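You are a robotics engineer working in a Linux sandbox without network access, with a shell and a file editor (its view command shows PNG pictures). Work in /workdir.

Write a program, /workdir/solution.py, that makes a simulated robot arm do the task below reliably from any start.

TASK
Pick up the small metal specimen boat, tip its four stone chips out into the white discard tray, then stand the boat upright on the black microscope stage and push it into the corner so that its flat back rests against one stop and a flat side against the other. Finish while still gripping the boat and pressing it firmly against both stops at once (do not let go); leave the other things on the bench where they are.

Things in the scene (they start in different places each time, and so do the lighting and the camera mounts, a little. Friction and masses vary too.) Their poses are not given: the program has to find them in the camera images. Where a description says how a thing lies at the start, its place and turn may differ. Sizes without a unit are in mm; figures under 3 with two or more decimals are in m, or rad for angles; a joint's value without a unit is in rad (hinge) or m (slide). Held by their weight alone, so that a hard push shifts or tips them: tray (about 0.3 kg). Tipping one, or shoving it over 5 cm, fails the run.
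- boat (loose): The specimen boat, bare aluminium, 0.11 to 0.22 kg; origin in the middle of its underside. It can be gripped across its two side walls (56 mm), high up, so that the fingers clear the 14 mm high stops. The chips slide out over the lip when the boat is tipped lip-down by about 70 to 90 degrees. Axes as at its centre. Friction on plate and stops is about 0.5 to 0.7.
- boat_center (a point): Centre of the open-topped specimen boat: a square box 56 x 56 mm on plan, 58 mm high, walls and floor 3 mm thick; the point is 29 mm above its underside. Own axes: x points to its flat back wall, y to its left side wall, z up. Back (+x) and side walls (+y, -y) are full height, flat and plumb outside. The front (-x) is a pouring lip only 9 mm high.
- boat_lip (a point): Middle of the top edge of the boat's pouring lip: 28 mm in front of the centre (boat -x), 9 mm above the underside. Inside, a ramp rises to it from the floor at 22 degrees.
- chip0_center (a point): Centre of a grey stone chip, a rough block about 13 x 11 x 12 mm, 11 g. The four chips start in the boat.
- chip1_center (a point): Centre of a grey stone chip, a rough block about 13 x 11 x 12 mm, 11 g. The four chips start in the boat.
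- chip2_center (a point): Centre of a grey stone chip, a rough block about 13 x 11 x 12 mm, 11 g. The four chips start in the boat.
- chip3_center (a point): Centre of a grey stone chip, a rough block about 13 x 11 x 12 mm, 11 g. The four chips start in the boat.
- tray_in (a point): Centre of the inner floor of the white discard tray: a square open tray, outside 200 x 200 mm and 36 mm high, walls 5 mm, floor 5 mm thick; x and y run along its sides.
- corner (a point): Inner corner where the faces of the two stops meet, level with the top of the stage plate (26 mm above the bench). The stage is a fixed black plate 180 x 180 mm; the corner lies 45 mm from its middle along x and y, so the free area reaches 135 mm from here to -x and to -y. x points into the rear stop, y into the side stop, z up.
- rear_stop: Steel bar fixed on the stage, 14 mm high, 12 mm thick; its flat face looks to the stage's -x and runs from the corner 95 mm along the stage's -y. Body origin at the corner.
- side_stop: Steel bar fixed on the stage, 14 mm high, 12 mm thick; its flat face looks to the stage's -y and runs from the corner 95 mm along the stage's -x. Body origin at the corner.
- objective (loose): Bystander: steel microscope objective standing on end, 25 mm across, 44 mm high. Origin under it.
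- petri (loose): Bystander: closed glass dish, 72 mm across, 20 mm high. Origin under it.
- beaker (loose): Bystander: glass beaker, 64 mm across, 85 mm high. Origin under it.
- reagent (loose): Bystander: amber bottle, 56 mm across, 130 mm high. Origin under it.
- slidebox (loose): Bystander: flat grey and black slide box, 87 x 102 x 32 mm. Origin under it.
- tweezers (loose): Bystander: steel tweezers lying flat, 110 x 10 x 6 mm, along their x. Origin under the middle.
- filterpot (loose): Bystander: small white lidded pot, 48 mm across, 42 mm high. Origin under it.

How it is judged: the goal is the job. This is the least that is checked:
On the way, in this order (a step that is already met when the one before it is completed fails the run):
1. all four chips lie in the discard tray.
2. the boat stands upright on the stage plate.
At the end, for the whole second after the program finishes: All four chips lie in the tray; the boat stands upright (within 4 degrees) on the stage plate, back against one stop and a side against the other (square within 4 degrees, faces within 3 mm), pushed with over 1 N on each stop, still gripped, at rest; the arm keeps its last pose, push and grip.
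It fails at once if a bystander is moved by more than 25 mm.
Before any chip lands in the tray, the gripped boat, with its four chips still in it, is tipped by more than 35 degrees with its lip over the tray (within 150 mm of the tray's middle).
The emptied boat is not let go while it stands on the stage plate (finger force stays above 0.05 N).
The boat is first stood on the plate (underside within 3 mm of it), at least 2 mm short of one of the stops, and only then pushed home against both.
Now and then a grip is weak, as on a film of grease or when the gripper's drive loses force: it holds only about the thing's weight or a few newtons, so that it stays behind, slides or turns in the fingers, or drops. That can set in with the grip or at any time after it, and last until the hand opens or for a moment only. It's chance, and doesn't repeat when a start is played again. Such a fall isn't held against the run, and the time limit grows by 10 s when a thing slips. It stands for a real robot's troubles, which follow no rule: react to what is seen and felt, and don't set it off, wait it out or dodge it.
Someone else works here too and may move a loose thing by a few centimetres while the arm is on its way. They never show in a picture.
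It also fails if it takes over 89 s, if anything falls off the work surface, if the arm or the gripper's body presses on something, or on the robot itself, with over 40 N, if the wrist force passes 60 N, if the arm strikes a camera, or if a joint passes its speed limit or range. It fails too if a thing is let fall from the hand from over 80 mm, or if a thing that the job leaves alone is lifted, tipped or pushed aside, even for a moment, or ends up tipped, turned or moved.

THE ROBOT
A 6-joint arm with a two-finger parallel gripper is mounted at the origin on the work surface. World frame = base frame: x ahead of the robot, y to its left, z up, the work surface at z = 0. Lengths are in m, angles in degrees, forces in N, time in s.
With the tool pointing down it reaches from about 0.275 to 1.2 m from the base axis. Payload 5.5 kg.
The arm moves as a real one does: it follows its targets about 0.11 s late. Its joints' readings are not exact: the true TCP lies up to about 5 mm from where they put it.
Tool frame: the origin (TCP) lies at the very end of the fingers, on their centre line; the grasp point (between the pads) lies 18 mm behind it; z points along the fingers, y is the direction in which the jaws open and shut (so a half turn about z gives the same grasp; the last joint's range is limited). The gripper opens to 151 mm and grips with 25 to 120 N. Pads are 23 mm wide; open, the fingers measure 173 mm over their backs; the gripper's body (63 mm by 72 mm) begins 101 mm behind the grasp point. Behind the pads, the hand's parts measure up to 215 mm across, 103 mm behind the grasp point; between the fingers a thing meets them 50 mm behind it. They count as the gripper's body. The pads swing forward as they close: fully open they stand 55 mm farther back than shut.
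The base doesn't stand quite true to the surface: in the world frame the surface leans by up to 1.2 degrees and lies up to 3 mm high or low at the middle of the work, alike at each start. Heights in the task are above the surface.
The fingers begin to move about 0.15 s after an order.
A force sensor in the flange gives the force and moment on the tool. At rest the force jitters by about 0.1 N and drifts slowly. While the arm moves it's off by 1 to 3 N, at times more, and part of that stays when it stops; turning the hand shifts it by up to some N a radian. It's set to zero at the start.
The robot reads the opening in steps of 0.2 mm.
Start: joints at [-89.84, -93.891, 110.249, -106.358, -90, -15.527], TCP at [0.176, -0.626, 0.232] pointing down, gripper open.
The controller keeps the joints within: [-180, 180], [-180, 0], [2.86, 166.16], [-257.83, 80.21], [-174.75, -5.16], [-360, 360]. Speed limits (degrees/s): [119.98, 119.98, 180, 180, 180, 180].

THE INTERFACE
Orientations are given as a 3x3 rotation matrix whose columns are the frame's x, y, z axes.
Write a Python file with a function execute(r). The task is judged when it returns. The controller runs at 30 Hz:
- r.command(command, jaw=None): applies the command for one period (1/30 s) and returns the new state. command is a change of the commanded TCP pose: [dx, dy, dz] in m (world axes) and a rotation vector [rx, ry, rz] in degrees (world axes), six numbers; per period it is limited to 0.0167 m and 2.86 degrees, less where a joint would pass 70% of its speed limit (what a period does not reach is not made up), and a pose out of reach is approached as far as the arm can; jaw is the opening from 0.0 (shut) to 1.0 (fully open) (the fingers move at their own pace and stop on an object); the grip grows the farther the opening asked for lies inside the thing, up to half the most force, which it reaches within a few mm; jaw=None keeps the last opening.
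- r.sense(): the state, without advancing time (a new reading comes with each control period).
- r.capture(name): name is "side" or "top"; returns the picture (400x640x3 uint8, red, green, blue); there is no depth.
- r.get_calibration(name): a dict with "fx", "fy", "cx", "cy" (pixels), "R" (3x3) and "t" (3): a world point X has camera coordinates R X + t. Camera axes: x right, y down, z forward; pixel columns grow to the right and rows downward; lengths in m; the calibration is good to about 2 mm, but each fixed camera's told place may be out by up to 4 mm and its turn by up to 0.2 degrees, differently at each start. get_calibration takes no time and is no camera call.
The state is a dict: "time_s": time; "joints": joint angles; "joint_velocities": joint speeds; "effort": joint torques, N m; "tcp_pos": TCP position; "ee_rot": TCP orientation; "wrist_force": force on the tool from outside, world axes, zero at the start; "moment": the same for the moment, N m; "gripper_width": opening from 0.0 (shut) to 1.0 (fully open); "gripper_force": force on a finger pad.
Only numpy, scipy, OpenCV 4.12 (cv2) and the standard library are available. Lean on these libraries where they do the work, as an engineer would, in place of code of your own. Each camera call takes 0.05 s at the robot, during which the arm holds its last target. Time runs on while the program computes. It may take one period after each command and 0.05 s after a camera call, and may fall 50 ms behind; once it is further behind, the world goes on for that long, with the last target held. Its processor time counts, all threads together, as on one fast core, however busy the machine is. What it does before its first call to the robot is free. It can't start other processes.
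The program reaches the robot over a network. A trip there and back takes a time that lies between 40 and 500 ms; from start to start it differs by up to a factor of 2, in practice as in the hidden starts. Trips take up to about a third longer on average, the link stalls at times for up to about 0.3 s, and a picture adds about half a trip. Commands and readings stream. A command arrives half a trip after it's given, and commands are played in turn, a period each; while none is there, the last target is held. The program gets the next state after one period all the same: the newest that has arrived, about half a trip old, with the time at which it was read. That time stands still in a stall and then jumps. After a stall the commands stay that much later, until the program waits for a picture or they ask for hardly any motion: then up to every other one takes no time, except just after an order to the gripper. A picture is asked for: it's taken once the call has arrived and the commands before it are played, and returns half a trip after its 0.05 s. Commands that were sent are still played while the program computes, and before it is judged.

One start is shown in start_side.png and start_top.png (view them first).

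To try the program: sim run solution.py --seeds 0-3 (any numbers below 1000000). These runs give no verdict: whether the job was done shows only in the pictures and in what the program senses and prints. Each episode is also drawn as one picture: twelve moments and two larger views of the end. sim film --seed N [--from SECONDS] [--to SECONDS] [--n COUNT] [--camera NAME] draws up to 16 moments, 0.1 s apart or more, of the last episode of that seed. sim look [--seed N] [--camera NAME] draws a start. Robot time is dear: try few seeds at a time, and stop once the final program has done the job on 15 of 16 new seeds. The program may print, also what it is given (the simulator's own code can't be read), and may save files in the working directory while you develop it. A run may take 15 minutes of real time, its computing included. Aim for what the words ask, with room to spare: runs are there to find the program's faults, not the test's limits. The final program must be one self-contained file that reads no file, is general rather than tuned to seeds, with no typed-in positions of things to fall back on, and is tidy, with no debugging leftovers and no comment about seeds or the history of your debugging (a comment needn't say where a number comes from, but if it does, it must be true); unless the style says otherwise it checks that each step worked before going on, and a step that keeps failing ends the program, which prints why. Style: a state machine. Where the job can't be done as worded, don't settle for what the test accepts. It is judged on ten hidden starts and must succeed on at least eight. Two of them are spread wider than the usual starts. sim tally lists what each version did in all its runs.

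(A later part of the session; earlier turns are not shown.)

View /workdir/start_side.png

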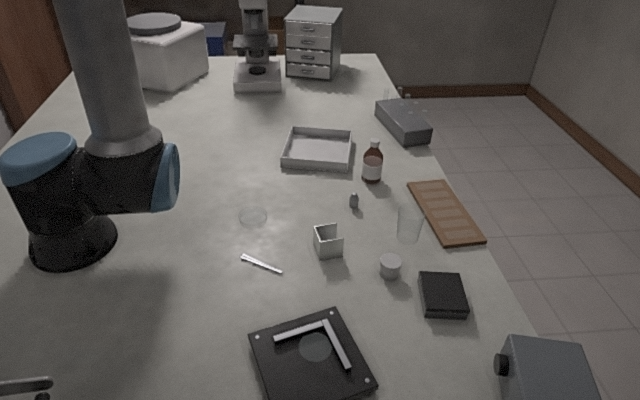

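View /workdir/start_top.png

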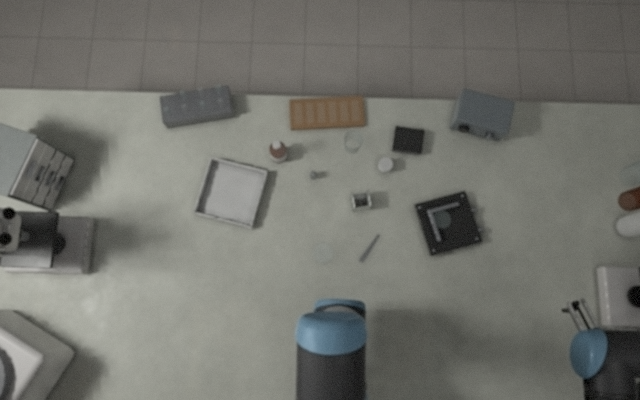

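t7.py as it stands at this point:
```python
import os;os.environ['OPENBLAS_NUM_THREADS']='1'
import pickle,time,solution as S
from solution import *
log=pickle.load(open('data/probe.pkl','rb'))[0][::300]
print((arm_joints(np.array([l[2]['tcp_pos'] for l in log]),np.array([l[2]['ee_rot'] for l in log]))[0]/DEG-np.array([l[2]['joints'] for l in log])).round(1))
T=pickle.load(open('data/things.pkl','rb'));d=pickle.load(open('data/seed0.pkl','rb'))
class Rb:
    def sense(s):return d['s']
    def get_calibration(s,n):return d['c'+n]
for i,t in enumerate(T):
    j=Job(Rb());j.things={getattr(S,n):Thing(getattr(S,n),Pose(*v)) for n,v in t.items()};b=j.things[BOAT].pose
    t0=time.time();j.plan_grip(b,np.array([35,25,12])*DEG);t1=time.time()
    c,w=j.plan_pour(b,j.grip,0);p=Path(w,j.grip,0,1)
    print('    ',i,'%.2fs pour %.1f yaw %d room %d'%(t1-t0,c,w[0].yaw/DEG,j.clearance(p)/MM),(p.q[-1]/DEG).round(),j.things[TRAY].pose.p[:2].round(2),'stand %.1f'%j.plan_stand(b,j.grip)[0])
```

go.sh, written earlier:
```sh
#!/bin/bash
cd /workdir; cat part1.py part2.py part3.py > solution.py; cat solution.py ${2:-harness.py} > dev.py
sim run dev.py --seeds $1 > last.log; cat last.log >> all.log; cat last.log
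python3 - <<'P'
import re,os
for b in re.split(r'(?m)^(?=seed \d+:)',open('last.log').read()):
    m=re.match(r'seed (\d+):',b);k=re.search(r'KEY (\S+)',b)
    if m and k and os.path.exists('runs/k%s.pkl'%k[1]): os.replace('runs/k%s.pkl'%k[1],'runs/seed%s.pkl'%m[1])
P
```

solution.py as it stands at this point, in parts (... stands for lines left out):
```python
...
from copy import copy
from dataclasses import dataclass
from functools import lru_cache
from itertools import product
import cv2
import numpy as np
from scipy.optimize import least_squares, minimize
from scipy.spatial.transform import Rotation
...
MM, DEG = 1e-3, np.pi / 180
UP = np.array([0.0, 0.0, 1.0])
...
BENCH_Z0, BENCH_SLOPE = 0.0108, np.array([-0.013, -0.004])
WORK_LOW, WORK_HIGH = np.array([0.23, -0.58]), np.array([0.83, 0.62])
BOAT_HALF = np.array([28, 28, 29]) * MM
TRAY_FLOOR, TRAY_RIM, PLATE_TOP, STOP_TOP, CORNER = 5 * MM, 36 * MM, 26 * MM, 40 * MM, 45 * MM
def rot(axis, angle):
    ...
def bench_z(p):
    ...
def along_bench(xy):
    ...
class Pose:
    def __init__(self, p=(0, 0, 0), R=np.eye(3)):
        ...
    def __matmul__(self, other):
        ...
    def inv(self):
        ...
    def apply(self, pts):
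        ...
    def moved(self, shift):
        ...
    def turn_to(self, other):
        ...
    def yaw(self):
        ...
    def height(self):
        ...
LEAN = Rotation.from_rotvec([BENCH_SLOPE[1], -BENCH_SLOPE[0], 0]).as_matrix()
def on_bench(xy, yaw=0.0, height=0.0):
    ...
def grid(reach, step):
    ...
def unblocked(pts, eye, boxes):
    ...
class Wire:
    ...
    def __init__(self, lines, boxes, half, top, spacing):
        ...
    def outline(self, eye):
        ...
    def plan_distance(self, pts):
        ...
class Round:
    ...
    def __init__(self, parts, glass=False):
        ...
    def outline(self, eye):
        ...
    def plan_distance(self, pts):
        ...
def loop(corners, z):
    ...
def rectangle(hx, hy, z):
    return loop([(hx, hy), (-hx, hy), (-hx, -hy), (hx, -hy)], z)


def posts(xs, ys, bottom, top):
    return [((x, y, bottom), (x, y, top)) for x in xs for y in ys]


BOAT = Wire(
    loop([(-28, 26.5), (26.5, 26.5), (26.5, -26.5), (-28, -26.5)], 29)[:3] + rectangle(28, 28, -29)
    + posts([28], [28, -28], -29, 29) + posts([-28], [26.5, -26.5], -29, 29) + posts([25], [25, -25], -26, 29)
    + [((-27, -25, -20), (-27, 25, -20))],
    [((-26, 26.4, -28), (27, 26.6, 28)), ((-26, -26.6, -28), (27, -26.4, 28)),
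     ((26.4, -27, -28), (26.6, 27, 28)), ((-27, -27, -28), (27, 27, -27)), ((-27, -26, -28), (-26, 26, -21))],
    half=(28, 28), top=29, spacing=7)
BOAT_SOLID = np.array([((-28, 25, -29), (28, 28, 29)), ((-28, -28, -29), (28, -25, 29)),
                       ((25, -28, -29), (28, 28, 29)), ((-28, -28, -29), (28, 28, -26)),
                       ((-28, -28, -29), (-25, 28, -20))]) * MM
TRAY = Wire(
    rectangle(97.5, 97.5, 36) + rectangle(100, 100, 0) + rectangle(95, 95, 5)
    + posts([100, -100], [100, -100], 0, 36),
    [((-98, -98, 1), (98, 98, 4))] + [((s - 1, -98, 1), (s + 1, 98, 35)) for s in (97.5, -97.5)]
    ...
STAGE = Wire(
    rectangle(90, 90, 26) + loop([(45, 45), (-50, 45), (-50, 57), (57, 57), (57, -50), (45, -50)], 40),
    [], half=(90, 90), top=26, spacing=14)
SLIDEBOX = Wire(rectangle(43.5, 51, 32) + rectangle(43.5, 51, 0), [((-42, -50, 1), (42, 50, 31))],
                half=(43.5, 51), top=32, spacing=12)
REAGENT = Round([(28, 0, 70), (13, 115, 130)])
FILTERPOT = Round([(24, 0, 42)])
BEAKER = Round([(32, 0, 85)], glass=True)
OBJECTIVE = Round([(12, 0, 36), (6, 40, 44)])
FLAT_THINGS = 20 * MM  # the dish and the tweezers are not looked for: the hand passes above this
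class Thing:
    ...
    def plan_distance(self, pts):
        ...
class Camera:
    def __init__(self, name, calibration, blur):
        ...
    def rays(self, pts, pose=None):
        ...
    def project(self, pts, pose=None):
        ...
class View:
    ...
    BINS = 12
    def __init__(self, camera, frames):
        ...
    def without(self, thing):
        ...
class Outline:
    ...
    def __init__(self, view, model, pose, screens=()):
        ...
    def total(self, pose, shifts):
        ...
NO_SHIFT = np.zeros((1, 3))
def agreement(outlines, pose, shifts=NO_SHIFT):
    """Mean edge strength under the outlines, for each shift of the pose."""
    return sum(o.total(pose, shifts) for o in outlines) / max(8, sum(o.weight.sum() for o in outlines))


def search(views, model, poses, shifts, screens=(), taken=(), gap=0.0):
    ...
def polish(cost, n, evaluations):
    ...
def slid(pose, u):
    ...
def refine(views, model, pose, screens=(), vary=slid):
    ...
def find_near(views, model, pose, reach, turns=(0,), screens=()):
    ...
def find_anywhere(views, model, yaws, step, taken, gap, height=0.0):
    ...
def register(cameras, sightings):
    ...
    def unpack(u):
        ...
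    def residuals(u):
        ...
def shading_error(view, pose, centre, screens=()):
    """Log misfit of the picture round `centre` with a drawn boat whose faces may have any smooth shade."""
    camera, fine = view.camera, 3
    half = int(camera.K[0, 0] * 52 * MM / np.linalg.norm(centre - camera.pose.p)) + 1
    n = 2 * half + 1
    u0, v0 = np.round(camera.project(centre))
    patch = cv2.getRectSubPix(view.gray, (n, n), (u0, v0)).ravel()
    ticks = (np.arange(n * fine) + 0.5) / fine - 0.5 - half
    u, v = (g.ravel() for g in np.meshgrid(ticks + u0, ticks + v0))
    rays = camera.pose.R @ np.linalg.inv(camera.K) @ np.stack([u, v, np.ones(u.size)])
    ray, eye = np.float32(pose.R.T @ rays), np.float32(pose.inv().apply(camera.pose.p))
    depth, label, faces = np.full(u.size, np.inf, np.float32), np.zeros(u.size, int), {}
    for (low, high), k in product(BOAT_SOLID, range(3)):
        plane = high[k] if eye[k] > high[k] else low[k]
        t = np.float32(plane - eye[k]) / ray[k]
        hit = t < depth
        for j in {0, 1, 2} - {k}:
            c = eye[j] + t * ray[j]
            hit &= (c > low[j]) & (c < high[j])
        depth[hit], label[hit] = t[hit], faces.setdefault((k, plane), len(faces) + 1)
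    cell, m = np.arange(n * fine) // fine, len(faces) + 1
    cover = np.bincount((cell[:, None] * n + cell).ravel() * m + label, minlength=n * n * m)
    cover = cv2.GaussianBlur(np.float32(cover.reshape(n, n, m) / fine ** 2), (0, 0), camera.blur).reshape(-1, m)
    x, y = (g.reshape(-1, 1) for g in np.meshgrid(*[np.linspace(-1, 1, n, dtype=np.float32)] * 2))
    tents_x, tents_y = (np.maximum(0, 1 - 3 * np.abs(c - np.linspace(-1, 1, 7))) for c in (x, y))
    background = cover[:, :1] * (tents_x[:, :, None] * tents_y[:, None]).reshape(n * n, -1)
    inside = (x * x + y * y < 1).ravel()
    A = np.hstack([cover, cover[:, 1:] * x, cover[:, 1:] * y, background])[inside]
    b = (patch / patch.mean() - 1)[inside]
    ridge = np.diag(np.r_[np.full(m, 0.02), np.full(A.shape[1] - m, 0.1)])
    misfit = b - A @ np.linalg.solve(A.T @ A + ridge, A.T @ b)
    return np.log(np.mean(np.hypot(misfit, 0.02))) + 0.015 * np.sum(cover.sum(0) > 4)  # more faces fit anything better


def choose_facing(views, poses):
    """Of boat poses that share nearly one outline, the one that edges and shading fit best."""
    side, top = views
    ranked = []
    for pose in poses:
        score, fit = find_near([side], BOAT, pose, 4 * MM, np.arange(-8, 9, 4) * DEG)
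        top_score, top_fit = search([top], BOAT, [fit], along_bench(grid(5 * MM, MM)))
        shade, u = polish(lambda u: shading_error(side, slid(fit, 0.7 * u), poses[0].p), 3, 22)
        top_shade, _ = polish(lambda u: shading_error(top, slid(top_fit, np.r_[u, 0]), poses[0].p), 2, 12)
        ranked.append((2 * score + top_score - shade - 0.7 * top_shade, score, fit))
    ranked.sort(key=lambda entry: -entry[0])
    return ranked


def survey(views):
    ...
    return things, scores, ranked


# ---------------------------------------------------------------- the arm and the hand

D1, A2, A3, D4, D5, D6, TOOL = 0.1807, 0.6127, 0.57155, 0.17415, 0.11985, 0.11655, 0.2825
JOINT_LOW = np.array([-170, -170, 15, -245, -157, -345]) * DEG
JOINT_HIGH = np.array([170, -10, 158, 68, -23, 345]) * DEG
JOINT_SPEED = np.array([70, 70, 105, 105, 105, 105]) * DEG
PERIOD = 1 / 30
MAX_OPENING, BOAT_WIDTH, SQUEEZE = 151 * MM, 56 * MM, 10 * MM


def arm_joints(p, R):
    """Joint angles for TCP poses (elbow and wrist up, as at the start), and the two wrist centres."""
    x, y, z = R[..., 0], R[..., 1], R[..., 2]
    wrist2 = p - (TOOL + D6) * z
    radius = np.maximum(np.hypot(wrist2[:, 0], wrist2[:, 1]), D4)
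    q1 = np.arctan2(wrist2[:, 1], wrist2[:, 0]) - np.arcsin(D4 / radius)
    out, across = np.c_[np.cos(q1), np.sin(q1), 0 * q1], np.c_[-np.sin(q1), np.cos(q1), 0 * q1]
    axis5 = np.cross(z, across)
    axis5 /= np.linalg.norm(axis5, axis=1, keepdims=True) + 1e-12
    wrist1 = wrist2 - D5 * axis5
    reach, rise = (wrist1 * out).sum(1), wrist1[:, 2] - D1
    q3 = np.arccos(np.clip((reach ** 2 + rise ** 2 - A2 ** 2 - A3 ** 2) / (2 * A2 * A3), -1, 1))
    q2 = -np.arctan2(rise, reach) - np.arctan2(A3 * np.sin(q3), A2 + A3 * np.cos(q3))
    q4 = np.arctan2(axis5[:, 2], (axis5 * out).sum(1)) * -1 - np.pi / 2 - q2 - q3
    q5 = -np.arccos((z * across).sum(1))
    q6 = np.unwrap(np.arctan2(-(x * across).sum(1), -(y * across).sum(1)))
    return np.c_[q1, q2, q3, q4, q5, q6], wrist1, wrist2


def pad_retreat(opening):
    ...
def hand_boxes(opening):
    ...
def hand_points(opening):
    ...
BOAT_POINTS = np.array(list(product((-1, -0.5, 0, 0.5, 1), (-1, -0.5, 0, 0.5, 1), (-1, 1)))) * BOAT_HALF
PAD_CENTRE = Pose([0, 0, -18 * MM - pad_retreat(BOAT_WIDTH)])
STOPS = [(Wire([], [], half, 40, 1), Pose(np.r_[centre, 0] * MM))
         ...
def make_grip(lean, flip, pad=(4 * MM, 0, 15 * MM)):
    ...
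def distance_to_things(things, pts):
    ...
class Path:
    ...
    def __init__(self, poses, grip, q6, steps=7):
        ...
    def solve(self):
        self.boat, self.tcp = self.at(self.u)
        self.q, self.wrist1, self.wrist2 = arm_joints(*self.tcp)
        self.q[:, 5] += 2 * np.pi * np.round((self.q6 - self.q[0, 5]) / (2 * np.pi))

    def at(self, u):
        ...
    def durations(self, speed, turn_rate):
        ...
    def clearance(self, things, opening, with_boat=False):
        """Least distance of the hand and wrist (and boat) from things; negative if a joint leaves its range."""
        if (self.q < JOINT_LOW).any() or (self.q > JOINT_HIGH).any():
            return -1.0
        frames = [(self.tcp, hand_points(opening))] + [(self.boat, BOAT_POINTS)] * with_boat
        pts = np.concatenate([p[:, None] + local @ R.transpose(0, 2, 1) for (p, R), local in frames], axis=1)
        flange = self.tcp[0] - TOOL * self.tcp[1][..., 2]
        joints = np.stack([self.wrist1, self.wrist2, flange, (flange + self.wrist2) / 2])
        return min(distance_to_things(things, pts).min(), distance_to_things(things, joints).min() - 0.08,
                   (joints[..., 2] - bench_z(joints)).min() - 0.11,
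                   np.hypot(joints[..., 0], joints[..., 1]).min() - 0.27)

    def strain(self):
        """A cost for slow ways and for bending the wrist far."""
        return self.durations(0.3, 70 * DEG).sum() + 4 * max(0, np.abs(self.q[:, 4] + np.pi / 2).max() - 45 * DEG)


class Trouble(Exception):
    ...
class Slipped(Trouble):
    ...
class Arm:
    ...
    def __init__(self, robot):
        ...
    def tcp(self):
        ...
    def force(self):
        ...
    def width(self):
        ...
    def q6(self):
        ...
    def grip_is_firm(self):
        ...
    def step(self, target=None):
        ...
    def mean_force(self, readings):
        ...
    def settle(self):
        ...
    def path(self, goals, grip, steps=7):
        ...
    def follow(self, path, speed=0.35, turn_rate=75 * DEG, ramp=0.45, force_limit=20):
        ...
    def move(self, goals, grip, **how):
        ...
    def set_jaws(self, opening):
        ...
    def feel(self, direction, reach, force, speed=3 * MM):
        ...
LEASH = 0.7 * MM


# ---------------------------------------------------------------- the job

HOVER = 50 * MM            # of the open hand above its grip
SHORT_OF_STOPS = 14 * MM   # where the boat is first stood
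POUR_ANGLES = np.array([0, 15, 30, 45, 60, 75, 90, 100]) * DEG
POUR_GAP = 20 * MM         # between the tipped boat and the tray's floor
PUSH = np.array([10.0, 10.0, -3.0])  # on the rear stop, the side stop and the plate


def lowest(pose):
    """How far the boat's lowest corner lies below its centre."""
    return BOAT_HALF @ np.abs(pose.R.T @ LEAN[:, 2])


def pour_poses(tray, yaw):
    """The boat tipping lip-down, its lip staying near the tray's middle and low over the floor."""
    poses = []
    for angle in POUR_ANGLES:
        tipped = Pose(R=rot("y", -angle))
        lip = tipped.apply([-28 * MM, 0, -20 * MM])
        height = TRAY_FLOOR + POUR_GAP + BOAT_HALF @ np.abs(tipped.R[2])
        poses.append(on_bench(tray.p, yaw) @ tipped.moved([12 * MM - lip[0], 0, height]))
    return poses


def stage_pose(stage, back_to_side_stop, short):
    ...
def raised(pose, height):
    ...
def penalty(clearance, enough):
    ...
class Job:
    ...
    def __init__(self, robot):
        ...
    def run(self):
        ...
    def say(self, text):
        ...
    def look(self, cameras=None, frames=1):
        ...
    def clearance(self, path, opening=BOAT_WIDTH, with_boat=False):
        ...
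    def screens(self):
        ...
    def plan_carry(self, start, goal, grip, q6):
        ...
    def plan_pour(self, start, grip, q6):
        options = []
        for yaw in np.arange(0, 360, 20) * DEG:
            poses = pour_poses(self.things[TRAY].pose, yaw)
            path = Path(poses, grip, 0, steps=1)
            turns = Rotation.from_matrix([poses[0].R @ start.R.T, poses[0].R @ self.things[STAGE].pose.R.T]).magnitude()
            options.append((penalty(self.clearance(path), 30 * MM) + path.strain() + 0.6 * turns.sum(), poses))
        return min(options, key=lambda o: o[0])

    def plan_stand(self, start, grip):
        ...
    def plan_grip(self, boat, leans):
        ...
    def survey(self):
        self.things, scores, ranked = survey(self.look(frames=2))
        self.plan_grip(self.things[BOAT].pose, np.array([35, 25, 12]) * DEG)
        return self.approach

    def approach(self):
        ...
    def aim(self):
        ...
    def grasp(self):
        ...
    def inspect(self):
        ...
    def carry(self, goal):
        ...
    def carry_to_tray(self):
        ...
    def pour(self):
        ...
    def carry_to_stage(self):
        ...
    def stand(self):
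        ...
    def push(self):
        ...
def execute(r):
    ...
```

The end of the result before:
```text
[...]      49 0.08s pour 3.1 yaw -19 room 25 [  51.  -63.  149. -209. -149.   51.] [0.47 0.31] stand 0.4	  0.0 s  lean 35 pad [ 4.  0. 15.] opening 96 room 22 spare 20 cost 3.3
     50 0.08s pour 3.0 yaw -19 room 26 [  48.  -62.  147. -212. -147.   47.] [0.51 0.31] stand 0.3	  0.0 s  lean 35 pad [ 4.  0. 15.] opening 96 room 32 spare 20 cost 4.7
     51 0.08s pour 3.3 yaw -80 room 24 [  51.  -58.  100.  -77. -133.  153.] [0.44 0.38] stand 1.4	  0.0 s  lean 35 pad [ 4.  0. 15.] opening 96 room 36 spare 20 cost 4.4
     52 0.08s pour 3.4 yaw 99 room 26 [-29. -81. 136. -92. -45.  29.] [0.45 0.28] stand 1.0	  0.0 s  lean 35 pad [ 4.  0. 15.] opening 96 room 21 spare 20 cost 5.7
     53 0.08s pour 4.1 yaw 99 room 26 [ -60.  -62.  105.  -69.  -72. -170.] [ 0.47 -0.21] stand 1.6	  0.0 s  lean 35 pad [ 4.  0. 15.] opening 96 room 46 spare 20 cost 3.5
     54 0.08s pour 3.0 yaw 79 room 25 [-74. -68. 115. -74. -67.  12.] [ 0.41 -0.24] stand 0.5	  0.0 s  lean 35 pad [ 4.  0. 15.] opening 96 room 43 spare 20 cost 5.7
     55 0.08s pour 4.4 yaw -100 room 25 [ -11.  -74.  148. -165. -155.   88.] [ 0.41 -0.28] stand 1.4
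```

```bash
cd /workdir; python3 - <<'E'
t=open('part1.py').read()
a=t.index("BOAT = Wire("); b=t.index("BOAT_SOLID")
t=t[:a]+'''BOAT_RIM = loop([(-28, 26.5), (26.5, 26.5), (26.5, -26.5), (-28, -26.5)], 29)[:3]
BOAT_WALLS = [((-26, 26.4, -28), (27, 26.6, 28)), ((-26, -26.6, -28), (27, -26.4, 28)),
              ((26.4, -27, -28), (26.6, 27, 28)), ((-27, -27, -28), (27, 27, -27)), ((-27, -26, -28), (-26, 26, -21))]
BOAT = Wire(
    BOAT_RIM + rectangle(28, 28, -29) + posts([28], [28, -28], -29, 29) + posts([-28], [26.5, -26.5], -29, 29)
    + posts([25], [25, -25], -26, 29) + [((-27, -25, -20), (-27, 25, -20))],
    BOAT_WALLS, half=(28, 28), top=29, spacing=7)
RIM_LINES = [Wire([line], BOAT_WALLS, half=(28, 28), top=29, spacing=5) for line in BOAT_RIM]
'''+t[b:]
t=t.replace("max(8, sum(o.weight.sum() for o in outlines))","max(1, sum(o.weight.sum() for o in outlines))")
t=t.replace("""        ranked.append((2 * score + top_score - shade - 0.7 * top_shade, score, fit))""","""        rims = [Outline(side, line, fit) for line in RIM_LINES]
        faintest = min([agreement([o], fit)[0] for o in rims if o.share > 0.5] + [0.4])
        ranked.append((2 * score + top_score + faintest - shade - 0.7 * top_shade, score, fit))""")
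open('part1.py','w').write(t)
t=open('part2.py').read()
t=t.replace("[170, -10, 158, 68","[170, -10, 160, 68")
t=t.replace('''    q4 = np.arctan2(axis5[:, 2], (axis5 * out).sum(1)) * -1 - np.pi / 2 - q2 - q3''','''    q4 = -np.arctan2(axis5[:, 2], (axis5 * out).sum(1)) - np.pi / 2 - q2 - q3''')
t=t.replace('''    return np.c_[q1, q2, q3, q4, q5, q6], wrist1, wrist2
''','''    elbow = D1 * UP + A2 * (np.cos(q2)[:, None] * out - np.sin(q2)[:, None] * UP)
    forearm = (elbow + 0.039 * across, wrist1 - 0.135 * across)
    return np.c_[q1, q2, q3, q4, q5, q6], wrist1, wrist2, forearm


def distance_to_segment(pts, a, b):
    along = np.clip(((pts - a) * (b - a)).sum(-1) / ((b - a) ** 2).sum(-1), 0, 1)
    return np.linalg.norm(pts - a - along[..., None] * (b - a), axis=-1)
''').replace("and the two wrist centres","the wrist centres and the forearm")
t=t.replace("self.q, self.wrist1, self.wrist2 =","self.q, self.wrist1, self.wrist2, self.forearm =")
t=t.replace('''np.hypot(joints[..., 0], joints[..., 1]).min() - 0.27)''','''np.linalg.norm(joints - D1 * UP, axis=-1).min() - 0.29,
                   distance_to_segment(body, *self.forearm).min() - 0.11)''')
t=t.replace('''        flange = self.tcp[0] - TOOL * self.tcp[1][..., 2]
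        joints = np.stack([self.wrist1, self.wrist2, flange, (flange + self.wrist2) / 2])''','''        body = self.tcp[0] - np.linspace(0.1, TOOL + D6 / 2, 5)[:, None, None] * self.tcp[1][..., 2]
        joints = np.stack([self.wrist1, self.wrist2, body[-1], body[-2]])''')
t=t.replace('''        """A cost for slow ways and for bending the wrist far."""
        return self.durations(0.3, 70 * DEG).sum() + 4 * max(0, np.abs(self.q[:, 4] + np.pi / 2).max() - 45 * DEG)''','''        """A cost for slow ways and for bending the wrist or the elbow far."""
        wrist, elbow = np.abs(self.q[:, 4] + np.pi / 2).max() - 45 * DEG, self.q[:, 2].max() - 140 * DEG
        return self.durations(0.3, 70 * DEG).sum() + 4 * (max(0, wrist) + max(0, elbow))''')
open('part2.py','w').write(t)
t=open('part3.py').read()
t=t.replace("POUR_GAP = 20 * MM         # between","POUR_GAPS = np.array([20, 32, 45]) * MM  # between")
t=t.replace("def pour_poses(tray, yaw):","def pour_poses(tray, yaw, gap):").replace("TRAY_FLOOR + POUR_GAP +","TRAY_FLOOR + gap +")
t=t.replace("""for yaw in np.arange(0, 360, 20) * DEG:
            poses = pour_poses(self.things[TRAY].pose, yaw)""","""for yaw, gap in product(np.arange(0, 360, 20) * DEG, POUR_GAPS):
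            poses = pour_poses(self.things[TRAY].pose, yaw, gap)""").replace("30 * MM) + path.strain() + 0.6 * turns.sum()","25 * MM) + path.strain() + 0.6 * turns.sum() + gap / (10 * MM)")
t=t.replace("[35, 25, 12]","[35, 25, 15]").replace("75, 90, 100]","75, 87, 97]")
open('part3.py','w').write(t)
E
cat part1.py part2.py part3.py > solution.py; python3 t5.py part1 | awk '{printf "%s:y%s m%s | ",$1,$20,$22; if(NR%8==0)print ""}'; sed -i 's/35,25,12/35,25,15/;/^print((arm/d' t7.py;  python3 t7.py | paste - - | cut -c9-220 | sed 's/  */ /g' | awk '$0!~/lean 35 pad . 4. 0. 15.. opening 96/ || $0~/cost [0-9][0-9]/'; ./go.sh 0-3
```

```text
0:y32 m0.99 | 1:y-83 m0.69 | 2:y-45 m0.84 | 3:y164 m0.42 | 4:y109 m0.67 | 5:y-50 m0.73 | 6:y30 m0.96 | 7:y-52 m0.64 | 
8:y84 m0.75 | 9:y-155 m0.57 | 10:y-67 m0.70 | 11:y0 m0.41 | 12:y128 m0.90 | 13:y-123 m0.87 | 14:y-151 m0.81 | 15:y-71 m0.73 | 
16:y-137 m0.79 | 17:y3 m0.28 | 18:y71 m0.60 | 19:y-172 m0.73 | 20:y-119 m0.26 | 21:y-74 m0.77 | 22:y125 m0.88 | 23:y-159 m0.68 | 
24:y41 m0.88 | 25:y-92 m0.20 | 26:y-28 m0.56 | 27:y20 m1.02 | 28:y-155 m0.61 | 29:y150 m0.87 | 30:y-12 m0.25 | 31:y70 m0.83 | 
32:y-158 m0.87 | 33:y110 m1.05 | 34:y-102 m0.34 | 35:y-120 m0.72 | 36:y-38 m0.78 | 37:y60 m0.90 | 38:y-164 m0.35 | 39:y92 m0.70 | 
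40:y54 m1.13 | 41:y-128 m0.63 | 42:y-164 m0.62 | 43:y46 m0.79 | 44:y-56 m0.76 | 45:y25 m0.75 | 46:y-38 m0.95 | 47:y64 m0.84 | 
48:y62 m0.79 | 49:y-10 m0.82 | 50:y2 m0.72 | 51:y-116 m0.38 | 52:y157 m0.62 | 53:y-116 m0.38 | 54:y132 m0.81 | 55:y-124 m0.81 | 
 lean 35 pad [ 4. 0. 15.] opening 84 room 17 spare 14 cost 6.3	 1 0.37s pour 4.3 yaw -80 room 27 [ 43. -56. 95. -84. -138. 144.] [0.58 0.36] stand 1.0
 lean 25 pad [ 4. 0. 15.] opening 96 room 63 spare 20 cost 7.5	 9 0.30s pour 6.1 yaw -160 room 19 [ -27. -48. 86. -63. -134. 162.] [ 0.52 -0.39] stand 1.4
 lean 35 pad [12. -8. 15.] opening 112 room 8 spare 20 cost 14.3	 14 0.38s pour 5.2 yaw -80 room 25 [ 47. -69. 116. -88. -135. 147.] [0.41 0.27] stand 1.5
 lean 35 pad [12. -8. 15.] opening 112 room 7 spare 20 cost 16.4	 16 0.39s pour 4.8 yaw -100 room 32 [ 31. -54. 91. -75. -132. 151.] [0.62 0.25] stand 1.6
 lean 25 pad [ 4. 0. 15.] opening 96 room 26 spare 20 cost 7.4	 19 0.32s pour 6.4 yaw 140 room 24 [-11. -56. 98. -63. -63. 10.] [0.53 0.26] stand 1.0
 lean 25 pad [ 4. 0. 15.] opening 96 room 40 spare 20 cost 6.6	 29 0.29s pour 5.8 yaw 79 room 19 [-74. -55. 97. -63. -65. 10.] [ 0.46 -0.36] stand 0.8
 lean 25 pad [ 4. 0. 15.] opening 96 room 14 spare 20 cost 8.4	 32 0.32s pour 6.1 yaw -120 room 25 [ 24. -43. 75. -53. -124. 167.] [0.63 0.22] stand 1.5
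 lean 35 pad [ 4. 8. 15.] opening 112 room 15 spare 20 cost 6.8	 37 0.36s pour 5.1 yaw 99 room 23 [-32. -84. 137. -92. -49. 29.] [0.44 0.25] stand 0.3
 lean 25 pad [ 4. 0. 15.] opening 96 room 22 spare 20 cost 7.4	 38 0.27s pour 6.1 yaw 79 room 20 [-77. -56. 99. -63. -69. 8.] [ 0.41 -0.37] stand 1.2
seed 0: stopped at 8.75 s: the program stopped with an error, or used up its computing time (8.75 s, 3.87 s of it while the program computed)
  peaks (forces smoothed over 0.04 s; joint_speed as a share of its limit): {'wrist_N': 7.03, 'joint_speed': 0.54}
  printed:
    Traceback (most recent call last):
      File "/workdir/dev.py", line 917, in execute
        try: _execute(rec)
             ~~~~~~~~^^^^^
      File "/workdir/dev.py", line 902, in execute
        Job(r).run()
        ~~~~~~~~~~^^
      File "/workdir/dev.py", line 731, in run
        state = state()
      File "/workdir/dev.py", line 802, in approach
        self.arm.move([boat.moved(UP * 0.16), boat.moved(UP * HOVER)], self.grip)
        ~~~~~~~~~~~~~^^^^^^^^^^^^^^^^^^^^^^^^^^^^^^^^^^^^^^^^^^^^^^^^^^^^^^^^^^^^
      File "/workdir/dev.py", line 651, in move
        self.follow(self.path(goals, grip), **how)
        ~~~~~~~~~~~^^^^^^^^^^^^^^^^^^^^^^^^^^^^^^^
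      File "/workdir/dev.py", line 648, in follow
        self.settle()
        ~~~~~~~~~~~^^
      File "/workdir/dev.py", line 629, in settle
        raise Trouble(f"the arm stays {off[0] / MM:.1f} mm and {off[1] / DEG:.1f} degrees off its target")
    program.Trouble: the arm stays 7.2 mm and 0.0 degrees off its target
    KEY 0.56585
      0.0 s  survey
      0.0 s  lean 35 pad [ 4.  0. 15.] opening 96 room 15 spare 20 cost 6.1
      0.0 s  approach
seed 1: stopped at 9.02 s: the program stopped with an error, or used up its computing time (9.02 s, 3.88 s of it while the program computed)
  peaks (forces smoothed over 0.04 s; joint_speed as a share of its limit): {'wrist_N': 5.81, 'joint_speed': 0.25}
  printed:
    Traceback (most recent call last):
      File "/workdir/dev.py", line 917, in execute
        try: _execute(rec)
             ~~~~~~~~^^^^^
      File "/workdir/dev.py", line 902, in execute
        Job(r).run()
        ~~~~~~~~~~^^
      File "/workdir/dev.py", line 731, in run
        state = state()
      File "/workdir/dev.py", line 802, in approach
        self.arm.move([boat.moved(UP * 0.16), boat.moved(UP * HOVER)], self.grip)
        ~~~~~~~~~~~~~^^^^^^^^^^^^^^^^^^^^^^^^^^^^^^^^^^^^^^^^^^^^^^^^^^^^^^^^^^^^
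      File "/workdir/dev.py", line 651, in move
        self.follow(self.path(goals, grip), **how)
        ~~~~~~~~~~~^^^^^^^^^^^^^^^^^^^^^^^^^^^^^^^
      File "/workdir/dev.py", line 648, in follow
        self.settle()
        ~~~~~~~~~~~^^
      File "/workdir/dev.py", line 629, in settle
        raise Trouble(f"the arm stays {off[0] / MM:.1f} mm and {off[1] / DEG:.1f} degrees off its target")
    program.Trouble: the arm stays 7.5 mm and 0.0 degrees off its target
    KEY 0.55677
      0.0 s  survey
      0.0 s  lean 35 pad [ 4.  0. 15.] opening 84 room 16 spare 14 cost 6.5
      0.0 s  approach
seed 2: stopped at 8.68 s: the program stopped with an error, or used up its computing time (8.68 s, 3.83 s of it while the program computed)
  peaks (forces smoothed over 0.04 s; joint_speed as a share of its limit): {'wrist_N': 6.99, 'joint_speed': 0.29}
  printed:
    Traceback (most recent call last):
      File "/workdir/dev.py", line 917, in execute
        try: _execute(rec)
             ~~~~~~~~^^^^^
      File "/workdir/dev.py", line 902, in execute
        Job(r).run()
        ~~~~~~~~~~^^
      File "/workdir/dev.py", line 731, in run
        state = state()
      File "/workdir/dev.py", line 802, in approach
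        self.arm.move([boat.moved(UP * 0.16), boat.moved(UP * HOVER)], self.grip)
        ~~~~~~~~~~~~~^^^^^^^^^^^^^^^^^^^^^^^^^^^^^^^^^^^^^^^^^^^^^^^^^^^^^^^^^^^^
      File "/workdir/dev.py", line 651, in move
        self.follow(self.path(goals, grip), **how)
        ~~~~~~~~~~~^^^^^^^^^^^^^^^^^^^^^^^^^^^^^^^
      File "/workdir/dev.py", line 648, in follow
        self.settle()
        ~~~~~~~~~~~^^
      File "/workdir/dev.py", line 629, in settle
        raise Trouble(f"the arm stays {off[0] / MM:.1f} mm and {off[1] / DEG:.1f} degrees off its target")
    program.Trouble: the arm stays 5.3 mm and 0.0 degrees off its target
    KEY 0.57273
      0.0 s  survey
      0.0 s  lean 35 pad [ 4.  0. 15.] opening 96 room 41 spare 20 cost 5.5
      0.0 s  approach
seed 3: stopped at 8.56 s: the program stopped with an error, or used up its computing time (8.56 s, 3.79 s of it while the program computed)
  peaks (forces smoothed over 0.04 s; joint_speed as a share of its limit): {'wrist_N': 5.51, 'joint_speed': 0.45}; upsets: ['tray was moved 25 mm at 5.7 s']
  printed:
    Traceback (most recent call last):
      File "/workdir/dev.py", line 917, in execute
        try: _execute(rec)
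             ~~~~~~~~^^^^^
      File "/workdir/dev.py", line 902, in execute
        Job(r).run()
        ~~~~~~~~~~^^
      File "/workdir/dev.py", line 731, in run
        state = state()
      File "/workdir/dev.py", line 802, in approach
        self.arm.move([boat.moved(UP * 0.16), boat.moved(UP * HOVER)], self.grip)
        ~~~~~~~~~~~~~^^^^^^^^^^^^^^^^^^^^^^^^^^^^^^^^^^^^^^^^^^^^^^^^^^^^^^^^^^^^
      File "/workdir/dev.py", line 651, in move
        self.follow(self.path(goals, grip), **how)
        ~~~~~~~~~~~^^^^^^^^^^^^^^^^^^^^^^^^^^^^^^^
      File "/workdir/dev.py", line 648, in follow
        self.settle()
        ~~~~~~~~~~~^^
      File "/workdir/dev.py", line 629, in settle
        raise Trouble(f"the arm stays {off[0] / MM:.1f} mm and {off[1] / DEG:.1f} degrees off its target")
    program.Trouble: the arm stays 5.7 mm and 0.0 degrees off its target
    KEY 0.55036
      0.0 s  survey
      0.0 s  lean 35 pad [ 4.  0. 15.] opening 96 room 19 spare 20 cost 5.9
      0.0 s  approach
seed 0 drawn, picture: /workdir/pics/film_64_0.png
seed 1 drawn, picture: /workdir/pics/film_64_1.png
seed 2 drawn, picture: /workdir/pics/film_64_2.png
seed 3 drawn, picture: /workdir/pics/film_64_3.png
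4 run
```

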